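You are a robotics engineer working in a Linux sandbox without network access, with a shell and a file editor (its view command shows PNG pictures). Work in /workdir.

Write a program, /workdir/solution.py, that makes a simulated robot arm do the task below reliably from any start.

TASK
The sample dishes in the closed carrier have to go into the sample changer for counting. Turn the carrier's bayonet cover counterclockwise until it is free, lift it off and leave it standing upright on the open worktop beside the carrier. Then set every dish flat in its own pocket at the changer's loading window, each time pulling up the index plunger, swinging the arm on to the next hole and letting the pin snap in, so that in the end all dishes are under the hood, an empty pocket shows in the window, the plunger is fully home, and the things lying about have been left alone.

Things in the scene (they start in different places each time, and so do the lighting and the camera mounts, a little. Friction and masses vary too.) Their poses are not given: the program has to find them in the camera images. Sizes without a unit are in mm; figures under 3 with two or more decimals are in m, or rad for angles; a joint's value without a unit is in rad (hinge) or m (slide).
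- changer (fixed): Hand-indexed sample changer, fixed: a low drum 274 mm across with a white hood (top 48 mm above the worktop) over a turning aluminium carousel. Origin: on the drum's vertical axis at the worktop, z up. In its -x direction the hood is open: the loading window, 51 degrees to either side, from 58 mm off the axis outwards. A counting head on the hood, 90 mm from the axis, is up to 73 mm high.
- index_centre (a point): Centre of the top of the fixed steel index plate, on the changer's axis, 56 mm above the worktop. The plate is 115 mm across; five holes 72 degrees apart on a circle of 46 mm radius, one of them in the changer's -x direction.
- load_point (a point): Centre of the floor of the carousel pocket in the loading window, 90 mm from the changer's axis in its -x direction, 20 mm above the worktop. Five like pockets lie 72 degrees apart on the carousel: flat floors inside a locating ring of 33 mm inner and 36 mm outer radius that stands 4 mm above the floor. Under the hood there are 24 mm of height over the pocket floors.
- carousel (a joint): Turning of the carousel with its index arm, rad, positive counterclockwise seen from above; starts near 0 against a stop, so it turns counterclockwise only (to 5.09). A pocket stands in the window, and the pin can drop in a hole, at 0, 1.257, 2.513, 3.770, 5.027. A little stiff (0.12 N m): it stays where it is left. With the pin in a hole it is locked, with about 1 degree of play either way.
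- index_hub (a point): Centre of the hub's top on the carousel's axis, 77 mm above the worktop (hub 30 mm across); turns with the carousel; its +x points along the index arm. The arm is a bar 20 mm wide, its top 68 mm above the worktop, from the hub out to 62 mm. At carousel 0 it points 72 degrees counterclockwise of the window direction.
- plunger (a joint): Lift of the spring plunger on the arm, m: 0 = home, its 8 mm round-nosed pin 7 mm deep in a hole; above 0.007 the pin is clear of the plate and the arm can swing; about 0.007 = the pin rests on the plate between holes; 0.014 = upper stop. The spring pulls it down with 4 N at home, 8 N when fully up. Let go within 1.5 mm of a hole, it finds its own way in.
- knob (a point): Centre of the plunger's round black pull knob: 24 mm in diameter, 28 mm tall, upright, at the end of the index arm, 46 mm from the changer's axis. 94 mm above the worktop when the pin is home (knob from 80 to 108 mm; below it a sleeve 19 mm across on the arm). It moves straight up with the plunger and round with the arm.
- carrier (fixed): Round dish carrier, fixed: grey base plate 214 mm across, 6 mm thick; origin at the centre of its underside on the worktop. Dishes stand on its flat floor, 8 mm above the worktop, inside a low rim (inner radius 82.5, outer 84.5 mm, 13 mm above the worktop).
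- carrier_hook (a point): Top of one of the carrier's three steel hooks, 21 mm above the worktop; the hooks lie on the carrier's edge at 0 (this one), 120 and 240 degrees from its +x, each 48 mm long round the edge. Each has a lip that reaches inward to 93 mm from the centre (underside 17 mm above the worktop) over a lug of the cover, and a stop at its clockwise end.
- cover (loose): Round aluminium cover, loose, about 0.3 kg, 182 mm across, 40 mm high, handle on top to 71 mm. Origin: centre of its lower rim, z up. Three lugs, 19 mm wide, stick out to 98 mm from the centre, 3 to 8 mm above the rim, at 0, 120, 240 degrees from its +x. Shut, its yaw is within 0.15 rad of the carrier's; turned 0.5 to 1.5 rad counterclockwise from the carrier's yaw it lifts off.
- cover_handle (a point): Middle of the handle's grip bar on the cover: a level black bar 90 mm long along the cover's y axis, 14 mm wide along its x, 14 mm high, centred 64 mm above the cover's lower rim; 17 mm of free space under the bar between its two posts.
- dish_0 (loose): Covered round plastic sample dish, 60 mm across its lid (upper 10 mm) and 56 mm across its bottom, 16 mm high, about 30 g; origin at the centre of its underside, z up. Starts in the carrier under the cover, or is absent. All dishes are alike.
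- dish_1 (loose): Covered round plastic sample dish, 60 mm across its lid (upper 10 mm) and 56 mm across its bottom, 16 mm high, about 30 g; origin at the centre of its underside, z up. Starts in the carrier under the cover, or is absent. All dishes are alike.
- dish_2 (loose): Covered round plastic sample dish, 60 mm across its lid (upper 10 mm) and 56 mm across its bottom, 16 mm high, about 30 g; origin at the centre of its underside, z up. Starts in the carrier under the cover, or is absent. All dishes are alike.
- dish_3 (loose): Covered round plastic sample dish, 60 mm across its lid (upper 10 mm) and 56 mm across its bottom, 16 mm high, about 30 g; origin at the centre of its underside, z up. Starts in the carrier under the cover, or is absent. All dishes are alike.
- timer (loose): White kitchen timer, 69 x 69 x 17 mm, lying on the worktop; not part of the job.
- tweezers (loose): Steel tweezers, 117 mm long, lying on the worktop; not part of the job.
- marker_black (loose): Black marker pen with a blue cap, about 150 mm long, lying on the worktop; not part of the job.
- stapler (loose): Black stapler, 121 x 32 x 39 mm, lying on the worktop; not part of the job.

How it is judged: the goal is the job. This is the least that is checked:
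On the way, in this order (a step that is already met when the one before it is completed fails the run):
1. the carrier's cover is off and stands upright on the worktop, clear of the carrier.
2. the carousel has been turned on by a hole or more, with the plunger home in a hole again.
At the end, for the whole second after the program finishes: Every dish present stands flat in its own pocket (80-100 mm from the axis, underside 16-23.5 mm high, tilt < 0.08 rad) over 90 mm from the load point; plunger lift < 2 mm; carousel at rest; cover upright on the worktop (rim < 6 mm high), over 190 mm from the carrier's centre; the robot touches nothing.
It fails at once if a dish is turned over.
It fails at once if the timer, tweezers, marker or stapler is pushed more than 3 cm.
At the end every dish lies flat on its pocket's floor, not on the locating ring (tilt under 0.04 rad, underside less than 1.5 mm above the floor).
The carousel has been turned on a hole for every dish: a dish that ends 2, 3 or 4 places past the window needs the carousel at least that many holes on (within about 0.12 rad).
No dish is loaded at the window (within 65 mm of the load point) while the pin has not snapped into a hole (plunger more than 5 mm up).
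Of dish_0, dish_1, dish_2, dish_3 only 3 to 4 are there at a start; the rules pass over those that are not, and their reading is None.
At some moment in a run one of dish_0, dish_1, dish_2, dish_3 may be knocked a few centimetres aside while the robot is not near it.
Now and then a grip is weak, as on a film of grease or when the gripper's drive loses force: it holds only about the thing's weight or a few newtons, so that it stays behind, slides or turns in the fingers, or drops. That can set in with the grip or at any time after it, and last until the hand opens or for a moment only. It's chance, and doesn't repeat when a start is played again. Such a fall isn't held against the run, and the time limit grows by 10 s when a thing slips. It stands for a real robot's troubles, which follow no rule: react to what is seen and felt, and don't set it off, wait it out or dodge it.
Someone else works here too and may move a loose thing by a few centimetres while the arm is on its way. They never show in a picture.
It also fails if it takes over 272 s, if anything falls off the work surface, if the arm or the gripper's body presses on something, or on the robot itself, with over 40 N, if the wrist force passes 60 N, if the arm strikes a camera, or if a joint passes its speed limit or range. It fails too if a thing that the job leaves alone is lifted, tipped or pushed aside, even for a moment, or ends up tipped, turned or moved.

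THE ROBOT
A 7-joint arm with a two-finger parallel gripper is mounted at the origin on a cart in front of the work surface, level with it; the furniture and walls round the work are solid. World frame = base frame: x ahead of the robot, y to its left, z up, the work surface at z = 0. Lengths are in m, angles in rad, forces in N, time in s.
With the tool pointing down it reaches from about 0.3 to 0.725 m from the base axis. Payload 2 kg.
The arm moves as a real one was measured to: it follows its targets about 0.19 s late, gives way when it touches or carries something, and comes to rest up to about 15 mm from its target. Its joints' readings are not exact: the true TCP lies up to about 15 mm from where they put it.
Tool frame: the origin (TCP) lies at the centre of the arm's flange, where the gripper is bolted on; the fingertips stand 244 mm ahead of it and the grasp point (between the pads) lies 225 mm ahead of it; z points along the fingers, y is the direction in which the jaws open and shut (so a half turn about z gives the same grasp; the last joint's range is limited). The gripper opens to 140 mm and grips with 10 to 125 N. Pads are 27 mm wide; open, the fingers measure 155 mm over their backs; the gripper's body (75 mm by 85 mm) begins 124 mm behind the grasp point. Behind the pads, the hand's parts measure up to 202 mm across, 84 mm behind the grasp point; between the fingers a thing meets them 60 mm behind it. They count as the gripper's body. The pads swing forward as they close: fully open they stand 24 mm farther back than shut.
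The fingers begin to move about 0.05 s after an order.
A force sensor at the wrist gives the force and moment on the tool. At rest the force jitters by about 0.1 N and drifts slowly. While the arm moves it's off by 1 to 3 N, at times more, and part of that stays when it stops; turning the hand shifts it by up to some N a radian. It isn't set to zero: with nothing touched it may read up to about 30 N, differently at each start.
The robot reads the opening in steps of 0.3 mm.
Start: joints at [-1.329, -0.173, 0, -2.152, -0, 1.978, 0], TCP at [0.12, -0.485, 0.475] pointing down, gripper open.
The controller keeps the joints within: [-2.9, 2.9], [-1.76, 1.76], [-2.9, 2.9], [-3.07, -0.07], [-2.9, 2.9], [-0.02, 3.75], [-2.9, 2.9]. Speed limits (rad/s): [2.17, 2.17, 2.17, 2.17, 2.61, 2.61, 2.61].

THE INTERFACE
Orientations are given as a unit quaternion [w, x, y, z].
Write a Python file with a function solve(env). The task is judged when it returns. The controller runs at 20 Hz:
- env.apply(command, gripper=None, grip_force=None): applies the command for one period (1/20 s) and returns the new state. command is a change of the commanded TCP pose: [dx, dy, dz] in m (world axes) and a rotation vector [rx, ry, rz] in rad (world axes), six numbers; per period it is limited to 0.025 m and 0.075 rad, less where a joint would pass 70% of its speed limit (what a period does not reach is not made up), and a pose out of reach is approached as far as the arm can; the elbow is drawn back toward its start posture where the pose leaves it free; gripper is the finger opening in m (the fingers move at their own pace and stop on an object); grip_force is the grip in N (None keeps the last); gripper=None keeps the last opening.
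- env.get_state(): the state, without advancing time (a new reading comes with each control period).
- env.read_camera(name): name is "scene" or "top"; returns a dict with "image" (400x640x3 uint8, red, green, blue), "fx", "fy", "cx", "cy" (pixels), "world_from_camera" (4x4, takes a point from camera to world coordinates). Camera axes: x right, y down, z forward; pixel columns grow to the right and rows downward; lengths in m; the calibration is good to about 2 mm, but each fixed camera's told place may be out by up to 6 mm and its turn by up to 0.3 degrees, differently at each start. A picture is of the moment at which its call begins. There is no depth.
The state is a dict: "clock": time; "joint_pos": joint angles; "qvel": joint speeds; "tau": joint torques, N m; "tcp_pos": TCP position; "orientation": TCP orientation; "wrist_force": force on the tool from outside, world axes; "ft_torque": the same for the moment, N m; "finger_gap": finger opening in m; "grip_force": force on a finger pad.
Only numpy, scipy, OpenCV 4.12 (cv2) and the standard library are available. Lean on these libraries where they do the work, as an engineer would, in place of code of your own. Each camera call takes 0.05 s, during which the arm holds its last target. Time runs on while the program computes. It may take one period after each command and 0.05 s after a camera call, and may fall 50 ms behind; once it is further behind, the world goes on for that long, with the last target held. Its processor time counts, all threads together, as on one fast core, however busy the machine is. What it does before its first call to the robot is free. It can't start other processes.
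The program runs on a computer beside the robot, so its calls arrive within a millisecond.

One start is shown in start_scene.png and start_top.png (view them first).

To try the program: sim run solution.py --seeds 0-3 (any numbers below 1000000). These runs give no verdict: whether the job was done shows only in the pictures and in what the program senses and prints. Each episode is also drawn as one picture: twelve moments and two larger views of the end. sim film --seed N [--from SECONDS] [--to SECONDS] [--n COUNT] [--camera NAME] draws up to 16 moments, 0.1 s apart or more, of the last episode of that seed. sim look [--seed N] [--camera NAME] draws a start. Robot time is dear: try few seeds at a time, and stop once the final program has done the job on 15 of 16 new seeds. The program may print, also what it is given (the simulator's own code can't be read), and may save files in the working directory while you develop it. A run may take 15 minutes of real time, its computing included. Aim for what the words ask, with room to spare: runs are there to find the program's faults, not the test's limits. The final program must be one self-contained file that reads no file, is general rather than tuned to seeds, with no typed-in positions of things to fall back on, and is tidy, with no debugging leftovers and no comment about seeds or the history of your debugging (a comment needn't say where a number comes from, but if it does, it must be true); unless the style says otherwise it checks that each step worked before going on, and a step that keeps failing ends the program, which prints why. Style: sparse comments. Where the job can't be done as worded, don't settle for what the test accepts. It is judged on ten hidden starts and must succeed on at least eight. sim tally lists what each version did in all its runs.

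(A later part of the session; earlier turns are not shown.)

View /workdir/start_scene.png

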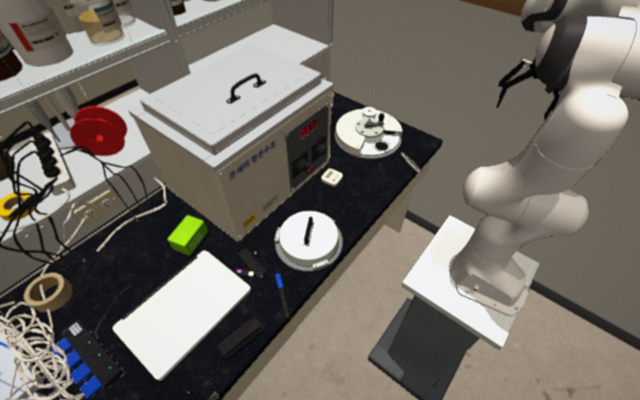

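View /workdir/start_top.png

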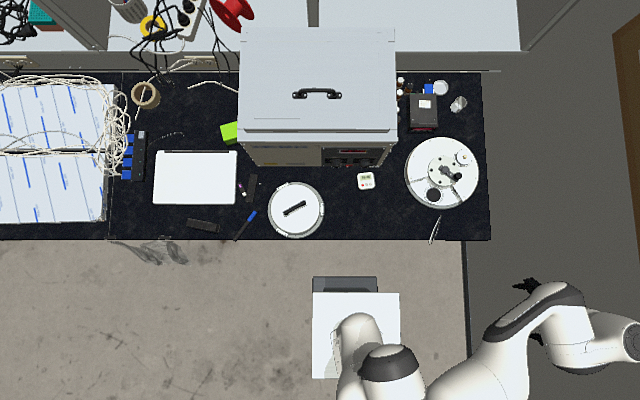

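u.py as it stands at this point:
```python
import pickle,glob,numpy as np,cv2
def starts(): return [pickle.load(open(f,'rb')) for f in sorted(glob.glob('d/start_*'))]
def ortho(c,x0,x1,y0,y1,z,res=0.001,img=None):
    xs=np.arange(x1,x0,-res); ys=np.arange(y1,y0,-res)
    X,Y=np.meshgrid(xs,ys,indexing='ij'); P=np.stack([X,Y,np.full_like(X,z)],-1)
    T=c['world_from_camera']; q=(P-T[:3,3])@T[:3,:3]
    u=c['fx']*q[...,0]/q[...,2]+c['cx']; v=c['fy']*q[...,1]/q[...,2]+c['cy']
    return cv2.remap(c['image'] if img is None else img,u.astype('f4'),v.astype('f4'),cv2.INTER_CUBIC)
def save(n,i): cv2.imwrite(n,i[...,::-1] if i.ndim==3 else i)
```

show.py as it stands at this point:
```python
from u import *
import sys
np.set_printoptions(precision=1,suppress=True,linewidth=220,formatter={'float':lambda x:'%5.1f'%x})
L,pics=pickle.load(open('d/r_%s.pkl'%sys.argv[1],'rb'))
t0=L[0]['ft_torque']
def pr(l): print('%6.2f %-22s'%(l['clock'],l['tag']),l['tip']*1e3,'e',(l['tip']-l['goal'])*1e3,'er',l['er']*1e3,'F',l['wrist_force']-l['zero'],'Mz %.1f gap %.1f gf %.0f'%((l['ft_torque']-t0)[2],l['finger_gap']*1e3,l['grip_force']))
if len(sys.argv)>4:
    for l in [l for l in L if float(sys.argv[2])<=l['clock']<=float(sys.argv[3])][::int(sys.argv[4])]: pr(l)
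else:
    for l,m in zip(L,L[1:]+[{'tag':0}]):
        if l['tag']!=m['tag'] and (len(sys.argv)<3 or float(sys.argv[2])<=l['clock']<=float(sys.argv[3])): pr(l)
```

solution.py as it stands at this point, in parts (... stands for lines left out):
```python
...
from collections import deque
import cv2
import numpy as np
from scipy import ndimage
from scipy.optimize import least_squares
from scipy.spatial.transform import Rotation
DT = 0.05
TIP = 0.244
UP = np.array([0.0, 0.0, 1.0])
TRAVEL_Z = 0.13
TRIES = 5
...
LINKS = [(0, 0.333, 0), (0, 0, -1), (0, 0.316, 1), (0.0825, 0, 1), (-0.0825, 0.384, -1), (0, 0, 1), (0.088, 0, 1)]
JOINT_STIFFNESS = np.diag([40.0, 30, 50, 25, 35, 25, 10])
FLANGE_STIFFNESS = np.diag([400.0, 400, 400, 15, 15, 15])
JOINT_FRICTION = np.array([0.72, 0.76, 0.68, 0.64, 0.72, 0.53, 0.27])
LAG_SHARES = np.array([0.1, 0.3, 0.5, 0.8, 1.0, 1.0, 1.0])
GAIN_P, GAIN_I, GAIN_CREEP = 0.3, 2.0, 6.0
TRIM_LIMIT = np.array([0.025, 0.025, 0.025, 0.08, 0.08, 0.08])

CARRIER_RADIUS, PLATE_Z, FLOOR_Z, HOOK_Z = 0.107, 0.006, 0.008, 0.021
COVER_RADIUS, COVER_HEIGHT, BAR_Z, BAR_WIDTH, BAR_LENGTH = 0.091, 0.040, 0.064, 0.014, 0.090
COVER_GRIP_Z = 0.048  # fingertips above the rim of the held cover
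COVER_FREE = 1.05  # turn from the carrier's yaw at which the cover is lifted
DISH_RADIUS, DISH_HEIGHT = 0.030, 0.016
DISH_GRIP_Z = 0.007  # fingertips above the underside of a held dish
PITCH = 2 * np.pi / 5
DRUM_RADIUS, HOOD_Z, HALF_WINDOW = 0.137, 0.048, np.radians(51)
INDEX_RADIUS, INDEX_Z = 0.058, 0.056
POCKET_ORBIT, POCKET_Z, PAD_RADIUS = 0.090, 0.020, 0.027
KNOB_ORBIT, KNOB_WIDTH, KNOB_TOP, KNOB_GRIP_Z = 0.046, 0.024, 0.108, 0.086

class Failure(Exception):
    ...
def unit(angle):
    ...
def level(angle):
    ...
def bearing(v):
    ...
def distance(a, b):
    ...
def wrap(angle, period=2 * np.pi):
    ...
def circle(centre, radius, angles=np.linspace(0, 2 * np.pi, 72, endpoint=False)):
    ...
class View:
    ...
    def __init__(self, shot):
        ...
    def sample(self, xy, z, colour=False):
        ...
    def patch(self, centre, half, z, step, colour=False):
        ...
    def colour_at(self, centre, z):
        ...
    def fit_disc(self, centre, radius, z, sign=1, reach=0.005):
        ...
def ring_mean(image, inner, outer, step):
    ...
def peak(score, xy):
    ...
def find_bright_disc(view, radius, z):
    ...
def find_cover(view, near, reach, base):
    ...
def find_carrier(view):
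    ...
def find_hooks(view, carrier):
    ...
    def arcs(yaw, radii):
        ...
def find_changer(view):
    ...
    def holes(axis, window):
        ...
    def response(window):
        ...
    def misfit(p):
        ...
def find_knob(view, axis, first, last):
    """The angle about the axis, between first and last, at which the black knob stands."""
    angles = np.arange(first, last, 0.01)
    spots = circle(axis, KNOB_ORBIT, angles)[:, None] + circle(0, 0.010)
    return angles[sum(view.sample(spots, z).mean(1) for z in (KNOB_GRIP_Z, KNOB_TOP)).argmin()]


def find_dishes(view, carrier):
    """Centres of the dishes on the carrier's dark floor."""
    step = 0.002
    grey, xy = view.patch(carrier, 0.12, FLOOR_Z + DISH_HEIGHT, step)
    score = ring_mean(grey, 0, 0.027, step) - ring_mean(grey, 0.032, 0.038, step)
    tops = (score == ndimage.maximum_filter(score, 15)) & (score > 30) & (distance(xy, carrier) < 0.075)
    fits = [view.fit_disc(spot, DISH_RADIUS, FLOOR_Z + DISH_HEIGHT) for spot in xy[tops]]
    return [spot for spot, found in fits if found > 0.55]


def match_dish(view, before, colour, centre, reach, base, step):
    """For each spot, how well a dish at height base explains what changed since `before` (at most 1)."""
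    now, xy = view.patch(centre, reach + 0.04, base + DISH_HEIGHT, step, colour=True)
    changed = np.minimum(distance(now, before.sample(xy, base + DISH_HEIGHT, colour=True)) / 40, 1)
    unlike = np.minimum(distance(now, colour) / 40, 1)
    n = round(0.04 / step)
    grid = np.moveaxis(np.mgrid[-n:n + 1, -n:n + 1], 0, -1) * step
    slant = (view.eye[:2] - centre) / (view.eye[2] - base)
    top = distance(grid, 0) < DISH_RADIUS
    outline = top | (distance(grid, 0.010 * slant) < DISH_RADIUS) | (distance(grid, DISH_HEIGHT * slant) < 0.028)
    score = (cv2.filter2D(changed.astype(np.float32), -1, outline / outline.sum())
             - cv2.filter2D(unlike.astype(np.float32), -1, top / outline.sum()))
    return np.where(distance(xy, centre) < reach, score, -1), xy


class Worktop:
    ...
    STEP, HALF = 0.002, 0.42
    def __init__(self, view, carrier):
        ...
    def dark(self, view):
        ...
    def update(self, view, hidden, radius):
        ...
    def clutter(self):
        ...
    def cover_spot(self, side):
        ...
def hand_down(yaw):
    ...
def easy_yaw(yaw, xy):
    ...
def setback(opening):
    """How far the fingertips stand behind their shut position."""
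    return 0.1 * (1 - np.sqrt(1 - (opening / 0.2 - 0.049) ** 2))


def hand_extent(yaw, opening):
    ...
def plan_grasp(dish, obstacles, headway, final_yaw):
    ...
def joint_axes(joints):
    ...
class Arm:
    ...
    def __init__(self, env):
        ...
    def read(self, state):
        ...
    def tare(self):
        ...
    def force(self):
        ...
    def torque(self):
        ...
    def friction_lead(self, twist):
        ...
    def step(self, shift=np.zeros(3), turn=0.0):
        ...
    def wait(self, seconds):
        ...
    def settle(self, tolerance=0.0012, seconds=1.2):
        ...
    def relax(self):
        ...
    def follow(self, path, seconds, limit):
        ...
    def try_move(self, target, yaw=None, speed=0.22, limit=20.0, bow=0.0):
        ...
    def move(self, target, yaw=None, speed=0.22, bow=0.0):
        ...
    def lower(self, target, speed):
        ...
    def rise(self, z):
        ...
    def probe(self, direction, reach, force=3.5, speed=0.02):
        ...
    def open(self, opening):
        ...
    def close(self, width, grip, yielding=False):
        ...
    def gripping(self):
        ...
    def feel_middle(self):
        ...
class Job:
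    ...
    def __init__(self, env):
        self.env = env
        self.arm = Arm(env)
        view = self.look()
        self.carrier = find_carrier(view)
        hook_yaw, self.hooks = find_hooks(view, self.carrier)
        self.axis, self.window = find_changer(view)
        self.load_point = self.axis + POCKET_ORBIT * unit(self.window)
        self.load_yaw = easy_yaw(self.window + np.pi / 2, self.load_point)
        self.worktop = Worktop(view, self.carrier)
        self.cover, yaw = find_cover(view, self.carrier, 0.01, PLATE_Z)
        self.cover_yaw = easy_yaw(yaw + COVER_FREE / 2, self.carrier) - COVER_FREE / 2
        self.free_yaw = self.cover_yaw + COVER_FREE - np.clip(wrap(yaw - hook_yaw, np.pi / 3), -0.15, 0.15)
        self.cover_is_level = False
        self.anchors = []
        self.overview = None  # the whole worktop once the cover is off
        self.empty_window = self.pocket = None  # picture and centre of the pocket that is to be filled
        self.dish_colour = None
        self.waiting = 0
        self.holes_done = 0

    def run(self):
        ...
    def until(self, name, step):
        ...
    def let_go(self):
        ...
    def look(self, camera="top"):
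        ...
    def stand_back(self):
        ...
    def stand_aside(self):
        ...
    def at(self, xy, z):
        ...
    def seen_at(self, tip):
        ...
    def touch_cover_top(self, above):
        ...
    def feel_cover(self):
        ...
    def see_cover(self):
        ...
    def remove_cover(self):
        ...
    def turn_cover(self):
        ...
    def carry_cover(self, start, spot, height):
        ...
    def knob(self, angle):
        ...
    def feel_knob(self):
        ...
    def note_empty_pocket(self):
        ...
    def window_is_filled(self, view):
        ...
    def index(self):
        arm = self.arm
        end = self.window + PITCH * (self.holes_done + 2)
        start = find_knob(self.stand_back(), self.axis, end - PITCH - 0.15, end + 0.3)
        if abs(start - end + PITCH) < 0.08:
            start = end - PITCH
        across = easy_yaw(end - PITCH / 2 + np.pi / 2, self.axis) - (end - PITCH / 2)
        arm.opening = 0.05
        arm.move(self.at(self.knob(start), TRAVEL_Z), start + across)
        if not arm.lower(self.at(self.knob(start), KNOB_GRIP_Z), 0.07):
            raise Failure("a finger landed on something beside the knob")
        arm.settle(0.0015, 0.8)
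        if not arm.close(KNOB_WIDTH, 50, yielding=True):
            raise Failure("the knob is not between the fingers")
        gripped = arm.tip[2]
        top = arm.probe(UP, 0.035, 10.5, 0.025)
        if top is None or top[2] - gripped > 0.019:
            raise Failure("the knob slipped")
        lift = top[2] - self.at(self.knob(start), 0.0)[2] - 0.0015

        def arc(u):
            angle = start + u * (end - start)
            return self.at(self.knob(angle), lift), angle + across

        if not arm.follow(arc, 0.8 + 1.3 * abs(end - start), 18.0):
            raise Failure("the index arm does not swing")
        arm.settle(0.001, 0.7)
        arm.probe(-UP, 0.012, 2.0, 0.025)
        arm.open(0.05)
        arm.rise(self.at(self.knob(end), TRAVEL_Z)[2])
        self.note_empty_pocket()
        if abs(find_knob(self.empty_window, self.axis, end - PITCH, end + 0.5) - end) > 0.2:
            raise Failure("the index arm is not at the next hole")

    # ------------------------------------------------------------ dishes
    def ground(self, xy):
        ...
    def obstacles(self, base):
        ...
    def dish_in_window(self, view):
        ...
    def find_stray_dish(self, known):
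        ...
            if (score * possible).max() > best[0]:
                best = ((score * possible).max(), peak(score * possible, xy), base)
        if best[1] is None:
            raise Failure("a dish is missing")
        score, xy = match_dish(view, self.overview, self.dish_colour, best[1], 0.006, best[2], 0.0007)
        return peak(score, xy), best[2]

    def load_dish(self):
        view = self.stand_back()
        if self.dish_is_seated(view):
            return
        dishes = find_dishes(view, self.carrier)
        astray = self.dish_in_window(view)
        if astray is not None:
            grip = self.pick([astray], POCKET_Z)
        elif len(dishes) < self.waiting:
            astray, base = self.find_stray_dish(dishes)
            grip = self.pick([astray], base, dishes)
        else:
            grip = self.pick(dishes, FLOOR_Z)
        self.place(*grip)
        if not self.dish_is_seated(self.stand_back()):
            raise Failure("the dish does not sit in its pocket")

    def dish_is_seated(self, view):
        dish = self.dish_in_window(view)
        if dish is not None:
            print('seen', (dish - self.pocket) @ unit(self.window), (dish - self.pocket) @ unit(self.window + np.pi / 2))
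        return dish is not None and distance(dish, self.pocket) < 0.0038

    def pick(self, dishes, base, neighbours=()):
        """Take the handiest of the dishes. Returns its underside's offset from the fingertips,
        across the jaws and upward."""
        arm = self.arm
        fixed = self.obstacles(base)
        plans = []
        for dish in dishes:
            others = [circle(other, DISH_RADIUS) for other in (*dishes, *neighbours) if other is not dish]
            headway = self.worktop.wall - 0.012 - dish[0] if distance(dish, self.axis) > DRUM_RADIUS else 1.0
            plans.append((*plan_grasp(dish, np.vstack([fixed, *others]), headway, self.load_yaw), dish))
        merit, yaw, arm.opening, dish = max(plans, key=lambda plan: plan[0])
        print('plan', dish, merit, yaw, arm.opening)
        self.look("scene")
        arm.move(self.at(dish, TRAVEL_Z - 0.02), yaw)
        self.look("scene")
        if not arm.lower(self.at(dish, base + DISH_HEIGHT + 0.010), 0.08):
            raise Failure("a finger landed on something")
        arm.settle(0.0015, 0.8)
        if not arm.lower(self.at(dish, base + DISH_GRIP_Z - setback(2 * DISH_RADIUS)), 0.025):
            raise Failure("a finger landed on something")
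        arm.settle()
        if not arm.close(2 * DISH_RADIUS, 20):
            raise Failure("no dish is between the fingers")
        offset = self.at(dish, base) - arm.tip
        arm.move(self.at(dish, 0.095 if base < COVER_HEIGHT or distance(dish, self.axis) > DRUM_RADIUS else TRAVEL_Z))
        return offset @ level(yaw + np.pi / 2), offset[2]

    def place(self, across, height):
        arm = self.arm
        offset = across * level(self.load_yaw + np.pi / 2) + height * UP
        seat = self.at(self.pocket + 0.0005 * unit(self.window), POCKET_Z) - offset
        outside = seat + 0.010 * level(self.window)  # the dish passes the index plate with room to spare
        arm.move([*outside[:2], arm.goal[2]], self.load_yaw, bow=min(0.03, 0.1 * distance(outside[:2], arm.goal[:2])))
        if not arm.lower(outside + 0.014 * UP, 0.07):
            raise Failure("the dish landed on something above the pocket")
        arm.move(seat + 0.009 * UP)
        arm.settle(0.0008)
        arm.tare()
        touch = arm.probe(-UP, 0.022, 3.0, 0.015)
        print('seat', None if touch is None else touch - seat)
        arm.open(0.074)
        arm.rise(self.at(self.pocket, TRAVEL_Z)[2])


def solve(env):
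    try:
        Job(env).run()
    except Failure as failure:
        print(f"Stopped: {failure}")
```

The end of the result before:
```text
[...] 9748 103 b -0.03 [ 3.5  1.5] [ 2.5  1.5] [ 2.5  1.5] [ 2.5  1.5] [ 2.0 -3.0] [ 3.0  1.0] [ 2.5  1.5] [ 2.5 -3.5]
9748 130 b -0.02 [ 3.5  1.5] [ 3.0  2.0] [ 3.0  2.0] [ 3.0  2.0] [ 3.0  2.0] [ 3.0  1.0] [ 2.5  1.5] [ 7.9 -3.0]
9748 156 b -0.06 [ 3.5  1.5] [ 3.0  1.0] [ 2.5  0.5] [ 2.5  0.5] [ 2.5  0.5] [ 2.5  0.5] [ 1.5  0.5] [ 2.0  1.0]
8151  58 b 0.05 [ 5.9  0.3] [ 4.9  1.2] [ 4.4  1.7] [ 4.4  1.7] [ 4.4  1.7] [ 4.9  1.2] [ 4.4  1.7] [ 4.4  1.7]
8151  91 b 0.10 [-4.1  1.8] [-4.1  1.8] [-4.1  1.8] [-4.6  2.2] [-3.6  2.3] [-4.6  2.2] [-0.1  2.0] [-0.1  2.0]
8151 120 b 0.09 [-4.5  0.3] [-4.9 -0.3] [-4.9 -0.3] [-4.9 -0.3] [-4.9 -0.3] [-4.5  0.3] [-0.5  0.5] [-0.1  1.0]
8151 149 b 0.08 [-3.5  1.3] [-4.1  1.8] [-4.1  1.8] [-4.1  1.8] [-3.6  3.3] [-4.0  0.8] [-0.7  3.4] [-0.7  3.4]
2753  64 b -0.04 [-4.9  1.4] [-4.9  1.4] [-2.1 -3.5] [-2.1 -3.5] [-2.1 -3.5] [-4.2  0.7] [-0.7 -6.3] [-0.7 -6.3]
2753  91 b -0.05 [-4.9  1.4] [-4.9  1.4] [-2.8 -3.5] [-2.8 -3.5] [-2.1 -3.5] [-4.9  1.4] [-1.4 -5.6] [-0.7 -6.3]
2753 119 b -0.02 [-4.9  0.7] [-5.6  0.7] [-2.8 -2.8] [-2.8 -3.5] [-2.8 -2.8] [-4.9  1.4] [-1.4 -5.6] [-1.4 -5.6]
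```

```bash
cd /workdir; cat > t5.py <<'E'
from u import *
import sys
from solution import *
np.set_printoptions(precision=1,suppress=True,linewidth=250)
o=[]
for k in sys.argv[1:]:
  L,pics=pickle.load(open('d/r_%s.pkl'%k,'rb'))
  c=find_carrier(View(pics[0]))
  off=View([p for p in pics if p['name']=='scene'][0]).fit_disc(c,.107,.006,1,.018);print(k,(off[0]-c)*1e3,off[1])
  for i,p in enumerate(pics[:-1]):
    if p['name']=='scene' and pics[i+1]['name']=='scene':
        top=[q for q in pics[:i] if q['name']=='top'][-1];a,b=View(p),View(pics[i+1])
        tip=[l for l in L if l['clock']<=pics[i+1]['clock']][-1]['goal'][:2]
        D=find_dishes(View(top),c)
        if not D or distance(tip,c)>.15: continue
        d=min(D,key=lambda d:distance(d,tip))
        s,f=a.fit_disc(d+off[0]-c,.031,.018,1,.01);s2,f2=b.fit_disc(s,.031,.018)
        print('  ',(s-d)*1e3,round(f,2),(s2-s)*1e3,round(f2,2))
        o.append(np.vstack([ortho(q,s[0]-.07,s[0]+.0699,s[1]-.07,s[1]+.0699,0.018,0.0007)[:200,:200] for q in (p,pics[i+1])]))
while len(o)%10:o.append(o[0]*0)
save('b.png',np.vstack([np.hstack(o[i:i+10]) for i in range(0,len(o),10)]))
E
python3 t5.py 0369 0111 9748
```

View /workdir/b.png

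```text
0369 [-10.4   8.6] 0.8888888888888888
   [-7.5  8.4] 0.72 [-0.6 -0.6] 0.72
   [-7.5  7.5] 0.74 [-0.2  0. ] 0.76
   [-7.9  6.4] 0.89 [-0.8  0.8] 0.88
0111 [2.3 4.9] 0.7361111111111112
   [2.1 5.5] 0.51 [-0.7  0.2] 0.71
   [4.  4.1] 0.62 [-2.1  1.1] 0.65
   [3.9 4.2] 0.82 [0.1 0. ] 0.81
9748 [ 4.2 -1.7] 0.8333333333333334
   [ 5.  -2.5] 0.93 [-0.1 -0. ] 0.92
   [ 4.9 -3.7] 0.85 [-0.3  0.1] 0.74
   [ 7.  -1.8] 0.79 [-0.8 -0.6] 0.81
   [ 5.1 -3.7] 0.67 [0.5 0.2] 0.78
```

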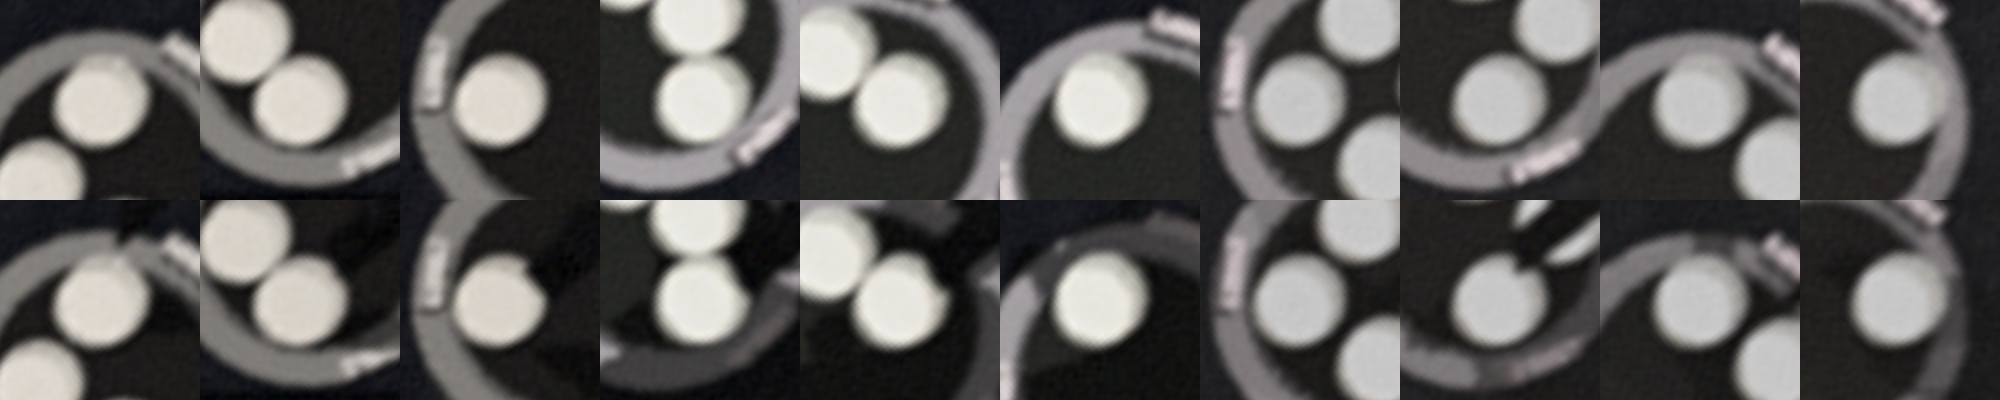

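```bash
cd /workdir; python3 - <<'E'
s=open('solution.py').read()
def rep(a,b):
    global s
    assert s.count(a)==1,a
    s=s.replace(a,b)
rep("return 0.1 * (1 - np.sqrt(1 - (opening / 0.2 - 0.049) ** 2))","return 0.024 * (opening / 0.14) ** 2.7")
rep("DISH_GRIP_Z = 0.007 ","DISH_GRIP_Z = 0.0072 ")
a=s.index("def find_dishes"); b=s.index("def match_dish")
s=s[:a]+'''def dish_blobs(view, centre, reach, z):
    """Rough centres of dish-sized bright spots on a dark ground."""
    step = 0.002
    grey, xy = view.patch(centre, reach + 0.045, z, step)
    score = ring_mean(grey, 0, 0.027, step) - ring_mean(grey, 0.032, 0.038, step)
    return xy[(score == ndimage.maximum_filter(score, 15)) & (score > 30) & (distance(xy, centre) < reach)]


def find_dishes(view, carrier):
    z = FLOOR_Z + DISH_HEIGHT
    fits = [view.fit_disc(spot, DISH_RADIUS, z) for spot in dish_blobs(view, carrier, 0.075, z)]
    return [spot for spot, found in fits if found > 0.55]


def dish_has_moved(before, after, dish):
    """Compare two pictures from the side, where a dish's outline takes in its wall."""
    z, radius = FLOOR_Z + 0.010, DISH_RADIUS + 0.001
    for spot in dish_blobs(before, dish, 0.025, z):
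        first, found = before.fit_disc(spot, radius, z)
        second, found_again = after.fit_disc(first, radius, z)
        if found > 0.45 and (found_again < 0.35 or distance(first, second) > 0.0045):
            return True
    return False


'''+s[b:]
a=s.index("    def load_dish"); b=s.index("def solve")
s=s[:a]+'''    def load_dish(self):
        view = self.stand_back()
        dishes = find_dishes(view, self.carrier)
        astray = self.dish_in_window(view)
        if astray is not None:
            self.place(*self.pick([astray], POCKET_Z), centred=False)
        elif len(dishes) < self.waiting:
            astray, base = self.find_stray_dish(dishes)
            self.place(*self.pick([astray], base, dishes), centred=False)
        else:
            self.place(*self.pick(dishes, FLOOR_Z), centred=True)

    def pick(self, dishes, base, neighbours=()):
        """Take the handiest of the dishes. Returns its underside's offset from the fingertips,
        across the jaws and upward."""
        arm = self.arm
        fixed = self.obstacles(base)
        plans = []
        for dish in dishes:
            others = [circle(other, DISH_RADIUS) for other in (*dishes, *neighbours) if other is not dish]
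            headway = self.worktop.wall - 0.012 - dish[0] if distance(dish, self.axis) > DRUM_RADIUS else 1.0
            merit, yaw, opening = plan_grasp(dish, np.vstack([fixed, *others]), headway, self.load_yaw)
            plans.append((merit, yaw, opening, dish))
        merit, yaw, arm.opening, dish = max(plans, key=lambda plan: plan[0])
        print('plan', dish, merit, yaw, arm.opening)
        side_view = self.look("scene")
        arm.move(self.at(dish, TRAVEL_Z if base >= POCKET_Z else TRAVEL_Z - 0.02), yaw)
        if base == FLOOR_Z and distance(dish, self.doubted) > 0.003:
            if dish_has_moved(side_view, self.look("scene"), dish):
                self.doubted = dish  # if the top camera finds it here again, it is here
                raise Failure("the dish has been moved")
        if not arm.lower(self.at(dish, base + DISH_HEIGHT + 0.010), 0.08):
            raise Failure("a finger landed on something")
        arm.settle(0.0015, 0.8)
        if not arm.lower(self.at(dish, base + DISH_GRIP_Z - setback(2 * DISH_RADIUS)), 0.025):
            raise Failure("a finger landed on something")
        arm.settle()
        if not arm.close(2 * DISH_RADIUS, 30):
            raise Failure("no dish is between the fingers")
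        offset = self.at(dish, base) - arm.tip
        past_knob = base > POCKET_Z or dish[1] < self.load_point[1] - 0.05
        arm.move(self.at(dish, TRAVEL_Z if past_knob else 0.095))
        return offset @ level(yaw + np.pi / 2), offset[2]

    def place(self, across, height, centred):
        """Set the held dish in the pocket. The height at which it lands tells the floor from the ring."""
        arm = self.arm
        outward = level(self.window)
        seat = self.at(self.pocket, POCKET_Z) + 0.001 * outward
        seat -= across * level(self.load_yaw + np.pi / 2) + height * UP
        outside = seat + 0.013 * outward  # lets the dish pass the index plate
        arm.move([*outside[:2], arm.goal[2]], self.load_yaw, bow=min(0.03, 0.1 * distance(outside[:2], arm.goal[:2])))
        for feel in ((False, True) if centred else (True,)):
            if not arm.lower(outside + (0.023 if feel else 0.014) * UP, 0.07):
                raise Failure("the dish met something above the pocket")
            if feel:
                seat = self.feel_index_plate(seat)
            arm.lower(seat + 0.009 * UP, 0.03)
            arm.settle(0.001)
            arm.tare()
            touch = arm.probe(-UP, 0.022, 3.0, 0.015)
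            print('seat', None if touch is None else touch - seat)
            if not arm.gripping():
                raise Failure("the dish slipped out of the fingers")
            if touch is not None and -0.003 < touch[2] - seat[2] < 0.0015:
                arm.open(0.074)
                arm.rise(self.at(self.pocket, TRAVEL_Z)[2])
                return
            arm.move(seat + 0.010 * UP)
        raise Failure("the dish does not sit on the pocket's floor")

    def feel_index_plate(self, seat):
        """Correct the seat for where the dish really is in the fingers, by touching the plate's edge with it."""
        arm = self.arm
        outward = level(self.window)
        arm.settle(0.002)
        arm.tare()
        touch = arm.probe(-outward, 0.045, 2.5)
        if touch is None or not arm.gripping():
            raise Failure("the dish does not meet the index plate")
        print('plate', outward @ (touch - seat))
        seat = seat + outward * (outward @ (touch - seat) + POCKET_ORBIT + 0.001 - INDEX_RADIUS - DISH_RADIUS)
        arm.move([*seat[:2], arm.goal[2]])
        return seat


'''+s[b:]
rep("        self.dish_colour = None\n","        self.dish_colour = None\n        self.doubted = np.zeros(2)\n        self.knob_angle = None  # known while nothing has gone wrong\n")
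rep("""        start = find_knob(self.stand_back(), self.axis, end - PITCH - 0.15, end + 0.3)
        if abs(start - end + PITCH) < 0.08:
            start = end - PITCH
""","""        start, self.knob_angle = self.knob_angle, None
        if start is None:
            start = find_knob(self.stand_back(), self.axis, end - PITCH - 0.05, end + 0.3)
""")
rep("""            raise Failure("the index arm is not at the next hole")
""","""            raise Failure("the index arm is not at the next hole")
        self.knob_angle = end
""")
rep("self.knob_angle = None  # known while nothing has gone wrong","self.knob_angle = self.window + PITCH  # None while it has to be looked up")
open('solution.py','w').write(s)
E
cat > exp.py <<'E'

_place=Job.place
def place(self,across,height,centred):
    arm=self.arm;n=self.holes_done
    outward=level(self.window);tang=level(self.window+np.pi/2)
    seat=self.at(self.pocket,POCKET_Z)+0.001*outward-across*level(self.load_yaw+np.pi/2)-height*UP
    if n<2:
        arm.move([*(seat+.013*outward)[:2],arm.goal[2]],self.load_yaw,bow=.03)
        arm.lower(seat+.013*outward+.014*UP,.07)
        for a,b in ([(0,0),(.003,0),(.005,0),(.007,0),(.011,0),(0,0)],[(0,.004),(0,.007),(0,-.004),(0,-.007),(-.006,0),(0,0)])[n]:
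            p=seat+a*outward+b*tang
            arm.lower(p+.009*UP,.03);arm.settle(.001);arm.tare();t=arm.probe(-UP,.022,3.,.015);d=t-seat
            print('test',a,b,np.array([d@outward,d@tang,d[2]])*1e3);arm.move(p+.01*UP)
    _place(self,across,height,False)
Job.place=place
E
cat solution.py exp.py harness.py > x.py; sim run x.py --seeds 5
```

```text
seed 5: ran (164.0 s, 0.4 s of it while the program computed)
  peaks (forces smoothed over 0.04 s; joint_speed as a share of its limit): {'wrist_N': 15.06, 'joint_speed': 0.66}; upsets: ['dish_3 knocked at 84.3 s']
  printed:
    plan [0.4338 0.1549] 0.010990028891870141 -2.147854593974617 0.082
    test 0 0 [-0.289  -0.1087  0.2632]
    test 0.003 0 [ 2.5642 -0.2262  0.157 ]
    test 0.005 0 [5.6742 0.1201 2.5803]
    test 0.007 0 [ 7.283  -0.0336  2.5708]
    test 0.011 0 [12.4463  0.1663  3.7445]
    test 0 0 [0.8213 0.1232 0.2244]
    plate -0.008490783212634467
    seat [ 0.001  -0.0006  0.0002]
    85 s, indexing: no empty pocket stands at the load point
    plan [0.3894 0.2134] 0.010679003503265195 -1.6294789462997066 0.082
    test 0 0.004 [-0.7906  3.7703  0.0111]
    test 0 0.007 [1.7684 7.1133 3.7357]
    test 0 -0.004 [ 0.1202 -4.152  -0.0506]
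    test 0 -0.007 [ 1.6462 -6.7156  3.0838]
    test -0.006 0 [-6.3573  0.0221 -0.0495]
    test 0 0 [-0.1645  0.0823 -0.053 ]
    plate -0.008733104921004426
    seat [ 0.0009 -0.0007 -0.    ]
    plan [0.4484 0.2582] 0.010397605756234616 -3.1684635138000337 0.082
    plate -0.01082428089727034
    seat [ 0.0009 -0.0003  0.0005]
    Done: 3 dishes loaded in 162 s
    log 4360
seed 5 drawn, picture: /workdir/pics/film_21_5.png
1 run
```

```bash
cd /workdir; python3 show.py 4360 74 99;python3 show.py 4360 77.5 83 2; cat > t6.py <<'E'
from u import *
import sys
from solution import *
for k in sys.argv[1:]:
  L,pics=pickle.load(open('d/r_%s.pkl'%k,'rb'))
  a,w=find_changer(View(pics[0]))[:2];p0=a+0.09*unit(w);R=np.array([unit(w),unit(w+np.pi/2)]);r=[]
  for p in pics:
    if p is pics[0] or 'note_empty' in str(p['tag']):
        v=View(p);e,g=v.fit_disc(p0,PAD_RADIUS,POCKET_Z,-1);kn=find_knob(v,a,w+1,w+6.6)-w
        r.append('%.0fs %s %.2f k%.2f'%(p['clock'],(R@(e-p0)*1e3).round(1),g,wrap(kn,PITCH)))
  print(k,' | '.join(r))
E
python3 t6.py 4360 0369 0111 9748
```

```text
 75.75 index:753/move         [554.8 -301.3 132.1] e [ -1.0   0.3  -0.5] er [  2.7   1.9 -40.9] F [  2.8   1.0  -1.1] Mz -0.1 gap 49.9 gf 0
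 76.40 index:754/lower        [555.3 -301.2  97.4] e [ -0.5   0.4   8.7] er [ -0.7  -5.5   0.7] F [ -0.3  -2.0   0.3] Mz -0.1 gap 49.9 gf 0
 76.85 index:756/settle       [555.5 -301.4  88.2] e [ -0.3   0.2  -0.4] er [ -1.9  -3.0   1.6] F [ -0.1  -0.9   0.4] Mz -0.1 gap 49.9 gf 0
 77.55 index:757/close        [556.3 -300.8  89.1] e [  0.5   0.8   0.5] er [ -2.0  -0.2   0.2] F [ -0.4   0.5   0.5] Mz -0.0 gap 20.9 gf 51
 78.65 index:760/probe        [556.2 -300.9 103.6] e [  0.6   0.4 -12.6] er [ -1.0  -0.3   0.2] F [  2.2  -0.9 -12.9] Mz -0.1 gap 20.9 gf 50
 81.10 index:769/follow       [606.0 -317.5 100.8] e [ -2.3  -0.2  -1.3] er [  0.2  -3.2  23.8] F [ -0.8   0.4  -7.9] Mz -0.1 gap 20.9 gf 50
 81.80 index:771/settle       [607.1 -317.2 101.3] e [ -1.2   0.0  -0.8] er [  0.4  -2.0  -0.9] F [ -1.2   0.9  -7.5] Mz -0.1 gap 20.9 gf 50
 82.30 index:772/probe        [607.0 -317.2  96.5] e [ -1.3   0.1   6.9] er [  0.5  -5.3  -1.2] F [ -0.3   0.2  -6.6] Mz -0.1 gap 20.9 gf 50
 82.50 index:773/open         [609.7 -318.9  96.4] e [  1.4  -1.7   6.8] er [  2.3   3.3  -4.3] F [ -1.8  -0.2   0.6] Mz 0.1 gap 49.6 gf 0
 83.15 index:774/rise         [612.3 -320.4 132.9] e [  4.0  -3.1   0.3] er [  6.6  11.2  -1.1] F [  0.1   0.3  -0.3] Mz 0.1 gap 49.9 gf 0
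 85.20 stand_back:577/move    [368.6   8.1 138.8] e [ 13.6  -8.2   6.5] er [  2.4  13.7 -13.2] F [  0.2   0.1  -0.0] Mz 0.1 gap 49.9 gf 0
 85.40 let_go:567/open        [363.0  11.9 140.3] e [ -5.6   3.8   1.6] er [  4.8  17.0 -12.3] F [ -0.4   0.6  -1.1] Mz 0.1 gap 63.8 gf 0
 85.80 stand_back:577/move    [366.0  10.7 140.6] e [ 11.1  -5.6   8.4] er [ -4.7  -1.8  -1.6] F [  0.4  -0.1   0.7] Mz 0.1 gap 63.8 gf 0
 87.90 index:753/move         [600.6 -312.0 138.7] e [ -6.5   5.7   6.0] er [  4.6   5.7   0.3] F [  0.9  -1.3   0.1] Mz 0.0 gap 49.9 gf 0
 88.55 index:754/lower        [609.2 -319.6 103.2] e [  2.1  -1.9  14.5] er [  1.3  -0.1   0.7] F [ -0.4   0.2  -0.4] Mz 0.1 gap 49.9 gf 0
 89.35 index:756/settle       [608.6 -318.2  90.1] e [  1.4  -0.6   1.5] er [ -1.1   0.4  -0.1] F [  0.1   1.4   0.2] Mz 0.0 gap 49.9 gf 0
 90.05 index:757/close        [607.8 -317.5  89.4] e [  0.7   0.2   0.7] er [ -2.0  -0.0  -3.6] F [ -0.9   0.0   1.8] Mz 0.1 gap 20.9 gf 51
 91.25 index:760/probe        [607.7 -317.6 104.0] e [ -0.1  -0.2 -14.7] er [ -0.1  -2.4   0.4] F [  0.7  -2.2 -13.5] Mz 0.1 gap 20.9 gf 50
 92.10 index:769/follow       [607.6 -317.5 101.6] e [ -0.7  -0.2  -0.9] er [ -1.2   0.0  13.4] F [  1.5  -1.5  -7.8] Mz -0.1 gap 20.9 gf 50
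 92.30 index:771/settle       [608.0 -317.4 101.9] e [ -0.3  -0.1  -0.7] er [  0.8  -0.3   6.2] F [  1.1  -2.2  -8.6] Mz -0.1 gap 20.9 gf 50
 92.80 index:772/probe        [608.3 -317.3  96.4] e [ -0.0  -0.0   6.4] er [ -0.5   0.2   2.7] F [  0.2  -1.8  -6.5] Mz -0.1 gap 20.9 gf 51
 93.00 index:773/open         [609.1 -316.7  95.9] e [  0.8   0.5   5.8] er [  0.0   2.5  -1.5] F [ -1.3  -0.2  -0.9] Mz 0.1 gap 49.6 gf 0
 93.65 index:774/rise         [611.0 -317.3 132.6] e [  2.7   0.0  -0.0] er [  3.5   9.6  -2.8] F [  0.0  -0.7   0.9] Mz 0.0 gap 49.9 gf 0
 95.70 stand_back:577/move    [366.3   9.3 138.0] e [ 11.3  -6.9   5.8] er [  3.4  10.9 -11.7] F [  0.2   1.1  -0.4] Mz 0.1 gap 49.9 gf 0
 97.30 pick:852/move          [393.1 202.4 120.9] e [ -4.3  -9.7   8.9] er [ -1.1  -0.7  59.2] F [  0.2   0.9   2.3] Mz 0.9 gap 81.8 gf 0
 98.30 pick:857/lower         [396.5 210.3  48.8] e [ -0.9  -1.8  12.8] er [  1.2  -1.8  -5.2] F [ -1.0  -2.9  -2.8] Mz 0.9 gap 81.8 gf 0
 77.50 index:757/close        [556.3 -300.8  89.1] e [  0.5   0.8   0.5] er [ -1.9  -0.2   0.4] F [ -0.6   0.4   0.6] Mz -0.0 gap 20.9 gf 51
 77.60 index:760/probe        [556.3 -300.9  89.1] e [  0.7   0.5  -0.8] er [ -2.1  -0.1  -0.0] F [ -0.5   0.4   0.6] Mz -0.0 gap 20.9 gf 51
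 77.70 index:760/probe        [556.3 -300.9  89.2] e [  0.7   0.5  -3.2] er [ -2.1  -0.0  -0.0] F [ -0.1   0.4  -0.9] Mz -0.0 gap 20.9 gf 50
 77.80 index:760/probe        [556.3 -300.9  89.2] e [  0.7   0.5  -5.7] er [ -1.7  -0.2   0.4] F [  0.1   0.3  -2.2] Mz -0.0 gap 20.9 gf 50
 77.90 index:760/probe        [556.3 -300.9  89.3] e [  0.7   0.5  -8.1] er [ -1.2  -0.4   0.1] F [  0.6  -0.1  -3.7] Mz -0.0 gap 20.9 gf 50
 78.00 index:760/probe        [556.3 -300.9  89.3] e [  0.7   0.5 -10.6] er [ -1.1  -0.3  -0.6] F [  0.7   0.3  -5.0] Mz -0.0 gap 20.9 gf 50
 78.10 index:760/probe        [556.4 -300.9  89.9] e [  0.8   0.5 -12.5] er [ -1.0   0.2  -0.6] F [ -0.1   0.2  -5.3] Mz -0.0 gap 20.9 gf 50
 78.20 index:760/probe        [556.4 -300.9  92.0] e [  0.8   0.5 -12.9] er [ -0.6   0.6  -0.0] F [  0.5  -0.2  -5.6] Mz -0.0 gap 20.9 gf 50
 78.30 index:760/probe        [556.3 -300.9  95.3] e [  0.7   0.4 -12.1] er [ -0.4   0.7   0.0] F [  0.2   0.3  -5.7] Mz -0.1 gap 20.9 gf 50
 78.40 index:760/probe        [556.3 -300.9  98.8] e [  0.7   0.4 -11.1] er [ -0.6   0.6  -0.5] F [  0.0   0.1  -6.9] Mz -0.1 gap 20.9 gf 50
 78.50 index:760/probe        [556.3 -301.0 101.6] e [  0.7   0.4 -10.8] er [ -0.9   0.6  -0.6] F [  0.6   0.3  -7.7] Mz -0.1 gap 20.9 gf 50
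 78.60 index:760/probe        [556.2 -300.9 103.6] e [  0.6   0.4 -11.3] er [ -1.1  -0.1  -0.1] F [  2.6  -0.7 -18.1] Mz -0.1 gap 20.9 gf 49
 78.70 index:769/follow       [556.2 -300.9 103.6] e [  0.4   0.7   1.5] er [ -0.7  -0.3   1.4] F [  2.3  -1.0 -12.5] Mz -0.1 gap 20.9 gf 50
 78.80 index:769/follow       [556.1 -300.9 103.0] e [ -0.0   1.2   1.0] er [ -1.3  -0.8  11.6] F [  2.0  -0.9  -8.6] Mz -0.1 gap 20.9 gf 50
 78.90 index:769/follow       [556.0 -300.9 101.8] e [ -0.7   1.9  -0.3] er [ -1.8  -1.6  30.9] F [  2.9  -1.1  -8.4] Mz -0.1 gap 20.9 gf 51
 79.00 index:769/follow       [556.1 -300.9 101.0] e [ -1.5   2.9  -1.1] er [ -1.4  -2.8  52.7] F [  2.0  -0.7  -8.4] Mz -0.3 gap 20.9 gf 51
 79.10 index:769/follow       [556.5 -301.5 100.8] e [ -2.3   3.7  -1.3] er [ -0.8  -2.7  74.7] F [  3.1  -0.7  -7.7] Mz -0.3 gap 20.9 gf 51
 79.20 index:769/follow       [557.5 -302.6 101.0] e [ -3.0   4.2  -1.1] er [ -0.6  -1.3  91.9] F [  1.8   0.1  -7.9] Mz -0.3 gap 20.9 gf 51
 79.30 index:769/follow       [558.7 -304.1 101.1] e [ -3.6   4.5  -1.0] er [ -0.5   0.6 106.4] F [  2.3   0.3  -7.8] Mz -0.3 gap 20.9 gf 50
 79.40 index:769/follow       [560.4 -305.8 100.9] e [ -4.3   4.6  -1.2] er [ -0.2   2.4 118.8] F [  1.3   0.5  -8.2] Mz -0.3 gap 20.9 gf 50
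 79.50 index:769/follow       [562.3 -307.6 100.5] e [ -5.0   4.7  -1.6] er [  0.2   3.5 129.6] F [  1.4  -0.0  -7.7] Mz -0.3 gap 20.9 gf 50
 79.60 index:769/follow       [564.5 -309.5 100.3] e [ -5.7   4.6  -1.7] er [  0.4   3.4 139.8] F [  1.7   0.2  -7.8] Mz -0.4 gap 20.9 gf 50
 79.70 index:769/follow       [567.0 -311.3 100.5] e [ -6.5   4.3  -1.6] er [  0.4   2.9 148.6] F [  0.5  -0.3  -8.6] Mz -0.4 gap 20.9 gf 50
 79.80 index:769/follow       [569.7 -313.1 100.6] e [ -7.1   4.0  -1.5] er [  0.4   2.5 155.0] F [  1.8   0.0  -7.3] Mz -0.4 gap 20.9 gf 50
 79.90 index:769/follow       [572.8 -314.8 100.7] e [ -7.6   3.5  -1.4] er [  0.5   2.1 158.8] F [  1.1  -0.5  -7.5] Mz -0.4 gap 20.9 gf 50
 80.00 index:769/follow       [576.1 -316.2 100.6] e [ -8.0   2.9  -1.5] er [  0.7   1.7 160.1] F [  1.6   0.4  -7.4] Mz -0.4 gap 20.9 gf 50
 80.10 index:769/follow       [579.5 -317.4 100.5] e [ -8.2   2.2  -1.6] er [  1.0   1.2 158.8] F [  1.0   0.0  -7.1] Mz -0.4 gap 20.9 gf 50
 80.20 index:769/follow       [583.0 -318.3 100.4] e [ -8.2   1.6  -1.7] er [  1.2   0.7 155.0] F [  0.8   0.3  -7.4] Mz -0.4 gap 20.9 gf 50
 80.30 index:769/follow       [586.5 -318.9 100.4] e [ -8.0   0.9  -1.7] er [  1.6   0.1 148.6] F [  0.8   0.4  -8.0] Mz -0.3 gap 20.9 gf 50
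 80.40 index:769/follow       [589.9 -319.3 100.4] e [ -7.7   0.4  -1.7] er [  1.9  -0.4 139.9] F [  2.0   0.1  -6.8] Mz -0.3 gap 20.9 gf 50
 80.50 index:769/follow       [593.1 -319.4 100.3] e [ -7.2  -0.1  -1.8] er [  2.3  -0.8 128.9] F [ -0.0  -0.1  -6.3] Mz -0.3 gap 20.9 gf 50
 80.60 index:769/follow       [596.1 -319.3 100.3] e [ -6.6  -0.4  -1.8] er [  2.6  -1.3 115.9] F [  0.6  -0.7  -6.9] Mz -0.3 gap 20.9 gf 50
 80.70 index:769/follow       [598.8 -319.0 100.3] e [ -5.9  -0.6  -1.8] er [  2.5  -1.6 100.8] F [  0.2  -0.4  -6.2] Mz -0.2 gap 20.9 gf 50
 80.80 index:769/follow       [601.2 -318.6 100.4] e [ -5.0  -0.6  -1.7] er [  1.2  -1.6  83.4] F [ -0.2   0.6  -8.2] Mz -0.2 gap 20.9 gf 50
 80.90 index:769/follow       [603.2 -318.1 100.6] e [ -4.2  -0.5  -1.5] er [ -1.0  -1.6  64.8] F [ -0.5  -0.1  -7.3] Mz -0.1 gap 20.9 gf 50
 81.00 index:769/follow       [604.7 -317.8 100.8] e [ -3.3  -0.5  -1.3] er [ -1.1  -2.4  44.6] F [  0.7   0.5  -7.5] Mz -0.1 gap 20.9 gf 50
 81.10 index:769/follow       [606.0 -317.5 100.8] e [ -2.3  -0.2  -1.3] er [  0.2  -3.2  23.8] F [ -0.8   0.4  -7.9] Mz -0.1 gap 20.9 gf 50
 81.20 index:771/settle       [606.6 -317.3 100.8] e [ -1.7  -0.0  -1.3] er [  0.2  -2.6   7.9] F [ -0.1   0.5  -8.3] Mz -0.1 gap 20.9 gf 50
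 81.30 index:771/settle       [606.9 -317.3 101.0] e [ -1.4  -0.0  -1.1] er [  0.3  -2.2   1.7] F [ -0.7   0.7  -7.6] Mz -0.1 gap 20.9 gf 50
 81.40 index:771/settle       [607.0 -317.3 101.1] e [ -1.3  -0.0  -1.0] er [  0.3  -2.0  -0.6] F [ -0.7   1.0  -7.4] Mz -0.1 gap 20.9 gf 50
 81.50 index:771/settle       [607.0 -317.3 101.1] e [ -1.3   0.0  -1.0] er [  0.3  -2.0  -0.8] F [ -0.4   0.8  -7.3] Mz -0.1 gap 20.9 gf 50
 81.60 index:771/settle       [607.0 -317.2 101.3] e [ -1.3   0.0  -0.8] er [  0.3  -2.1  -0.8] F [ -0.8   0.9  -7.2] Mz -0.1 gap 20.9 gf 50
 81.70 index:771/settle       [607.1 -317.2 101.3] e [ -1.2   0.0  -0.8] er [  0.3  -2.0  -0.9] F [ -1.0   0.9  -7.6] Mz -0.1 gap 20.9 gf 50
 81.80 index:771/settle       [607.1 -317.2 101.3] e [ -1.2   0.0  -0.8] er [  0.4  -2.0  -0.9] F [ -1.2   0.9  -7.5] Mz -0.1 gap 20.9 gf 50
 81.90 index:772/probe        [607.1 -317.2 101.3] e [ -1.2   0.0   1.7] er [  0.8  -2.2  -1.0] F [ -1.2   1.1  -7.5] Mz -0.1 gap 20.9 gf 50
 82.00 index:772/probe        [606.9 -317.2 100.8] e [ -1.3   0.1   3.7] er [  1.3  -3.3  -1.4] F [  0.2   0.2  -7.5] Mz -0.1 gap 20.9 gf 50
 82.10 index:772/probe        [606.9 -317.2  99.9] e [ -1.3   0.1   5.3] er [  1.8  -4.1  -1.6] F [  0.4   0.1  -7.3] Mz -0.1 gap 20.9 gf 50
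 82.20 index:772/probe        [607.0 -317.2  98.4] e [ -1.3   0.1   6.3] er [  1.8  -4.9  -1.7] F [  0.1   0.3  -6.7] Mz -0.1 gap 20.9 gf 50
 82.30 index:772/probe        [607.0 -317.2  96.5] e [ -1.3   0.1   6.9] er [  0.5  -5.3  -1.2] F [ -0.3   0.2  -6.6] Mz -0.1 gap 20.9 gf 50
 82.40 index:773/open         [607.7 -317.2  94.8] e [ -0.5   0.1   5.2] er [ -1.3  -3.3  -2.3] F [ -0.7  -0.3  -1.3] Mz 0.1 gap 30.7 gf 0
 82.50 index:773/open         [609.7 -318.9  96.4] e [  1.4  -1.7   6.8] er [  2.3   3.3  -4.3] F [ -1.8  -0.2   0.6] Mz 0.1 gap 49.6 gf 0
 82.60 index:774/rise         [610.2 -320.1  97.7] e [  1.9  -2.8   5.6] er [  5.0   5.6  -3.2] F [  0.1   0.3  -0.0] Mz 0.1 gap 49.9 gf 0
 82.70 index:774/rise         [610.3 -320.1  98.0] e [  2.0  -2.8  -0.9] er [  5.7   5.8  -2.5] F [ -0.2   0.2  -1.2] Mz 0.1 gap 49.9 gf 0
 82.80 index:774/rise         [611.2 -320.0 100.4] e [  2.9  -2.7  -8.2] er [  6.7   7.9  -2.4] F [ -0.6   0.8  -0.9] Mz 0.1 gap 49.9 gf 0
 82.90 index:774/rise         [612.0 -320.1 106.7] e [  3.7  -2.8 -12.1] er [  7.0   8.3  -2.0] F [  0.0   0.3  -0.9] Mz 0.1 gap 49.9 gf 0
 83.00 index:774/rise         [612.3 -320.2 116.6] e [  4.1  -2.9 -10.7] er [  6.4   8.4  -0.7] F [ -0.7  -0.0  -1.0] Mz 0.1 gap 49.9 gf 0
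4360 0s [-0.2 -0.3] 1.00 k-0.14 | 45s [-0.1 -2.5] 0.99 k-0.15 | 85s [-0.1 -2.8] 0.96 k-0.02 | 96s [-0.2 -0.9] 0.99 k-0.00 | 134s [-0.3 -0.9] 0.93 k0.04 | 160s [-0.  -0.3] 0.97 k0.08
0369 0s [0.2 0.5] 0.97 k-0.07 | 46s [ 0.1 -0.9] 0.97 k-0.08 | 72s [ 0.1 -1.3] 1.00 k-0.03 | 97s [ 0.1 -1.2] 1.00 k0.06 | 123s [-0. -1.] 1.00 k0.04
0111 0s [0.2 0.1] 1.00 k-0.09 | 47s [ 0.  -1.7] 0.90 k-0.11 | 99s [0.1 1.8] 0.88 k0.02 | 125s [-0.   1.1] 0.93 k0.08 | 185s [-0.  1.] 0.97 k0.07
9748 0s [-0.2  0.3] 0.97 k-0.10 | 47s [-0.4 -2. ] 1.00 k-0.12 | 87s [-0.1  1.8] 1.00 k0.03 | 115s [-0.2  0.5] 1.00 k0.05 | 141s [-0.1  0.9] 0.99 k0.09 | 167s [-0.3 -2.1] 1.00 k-0.03
```

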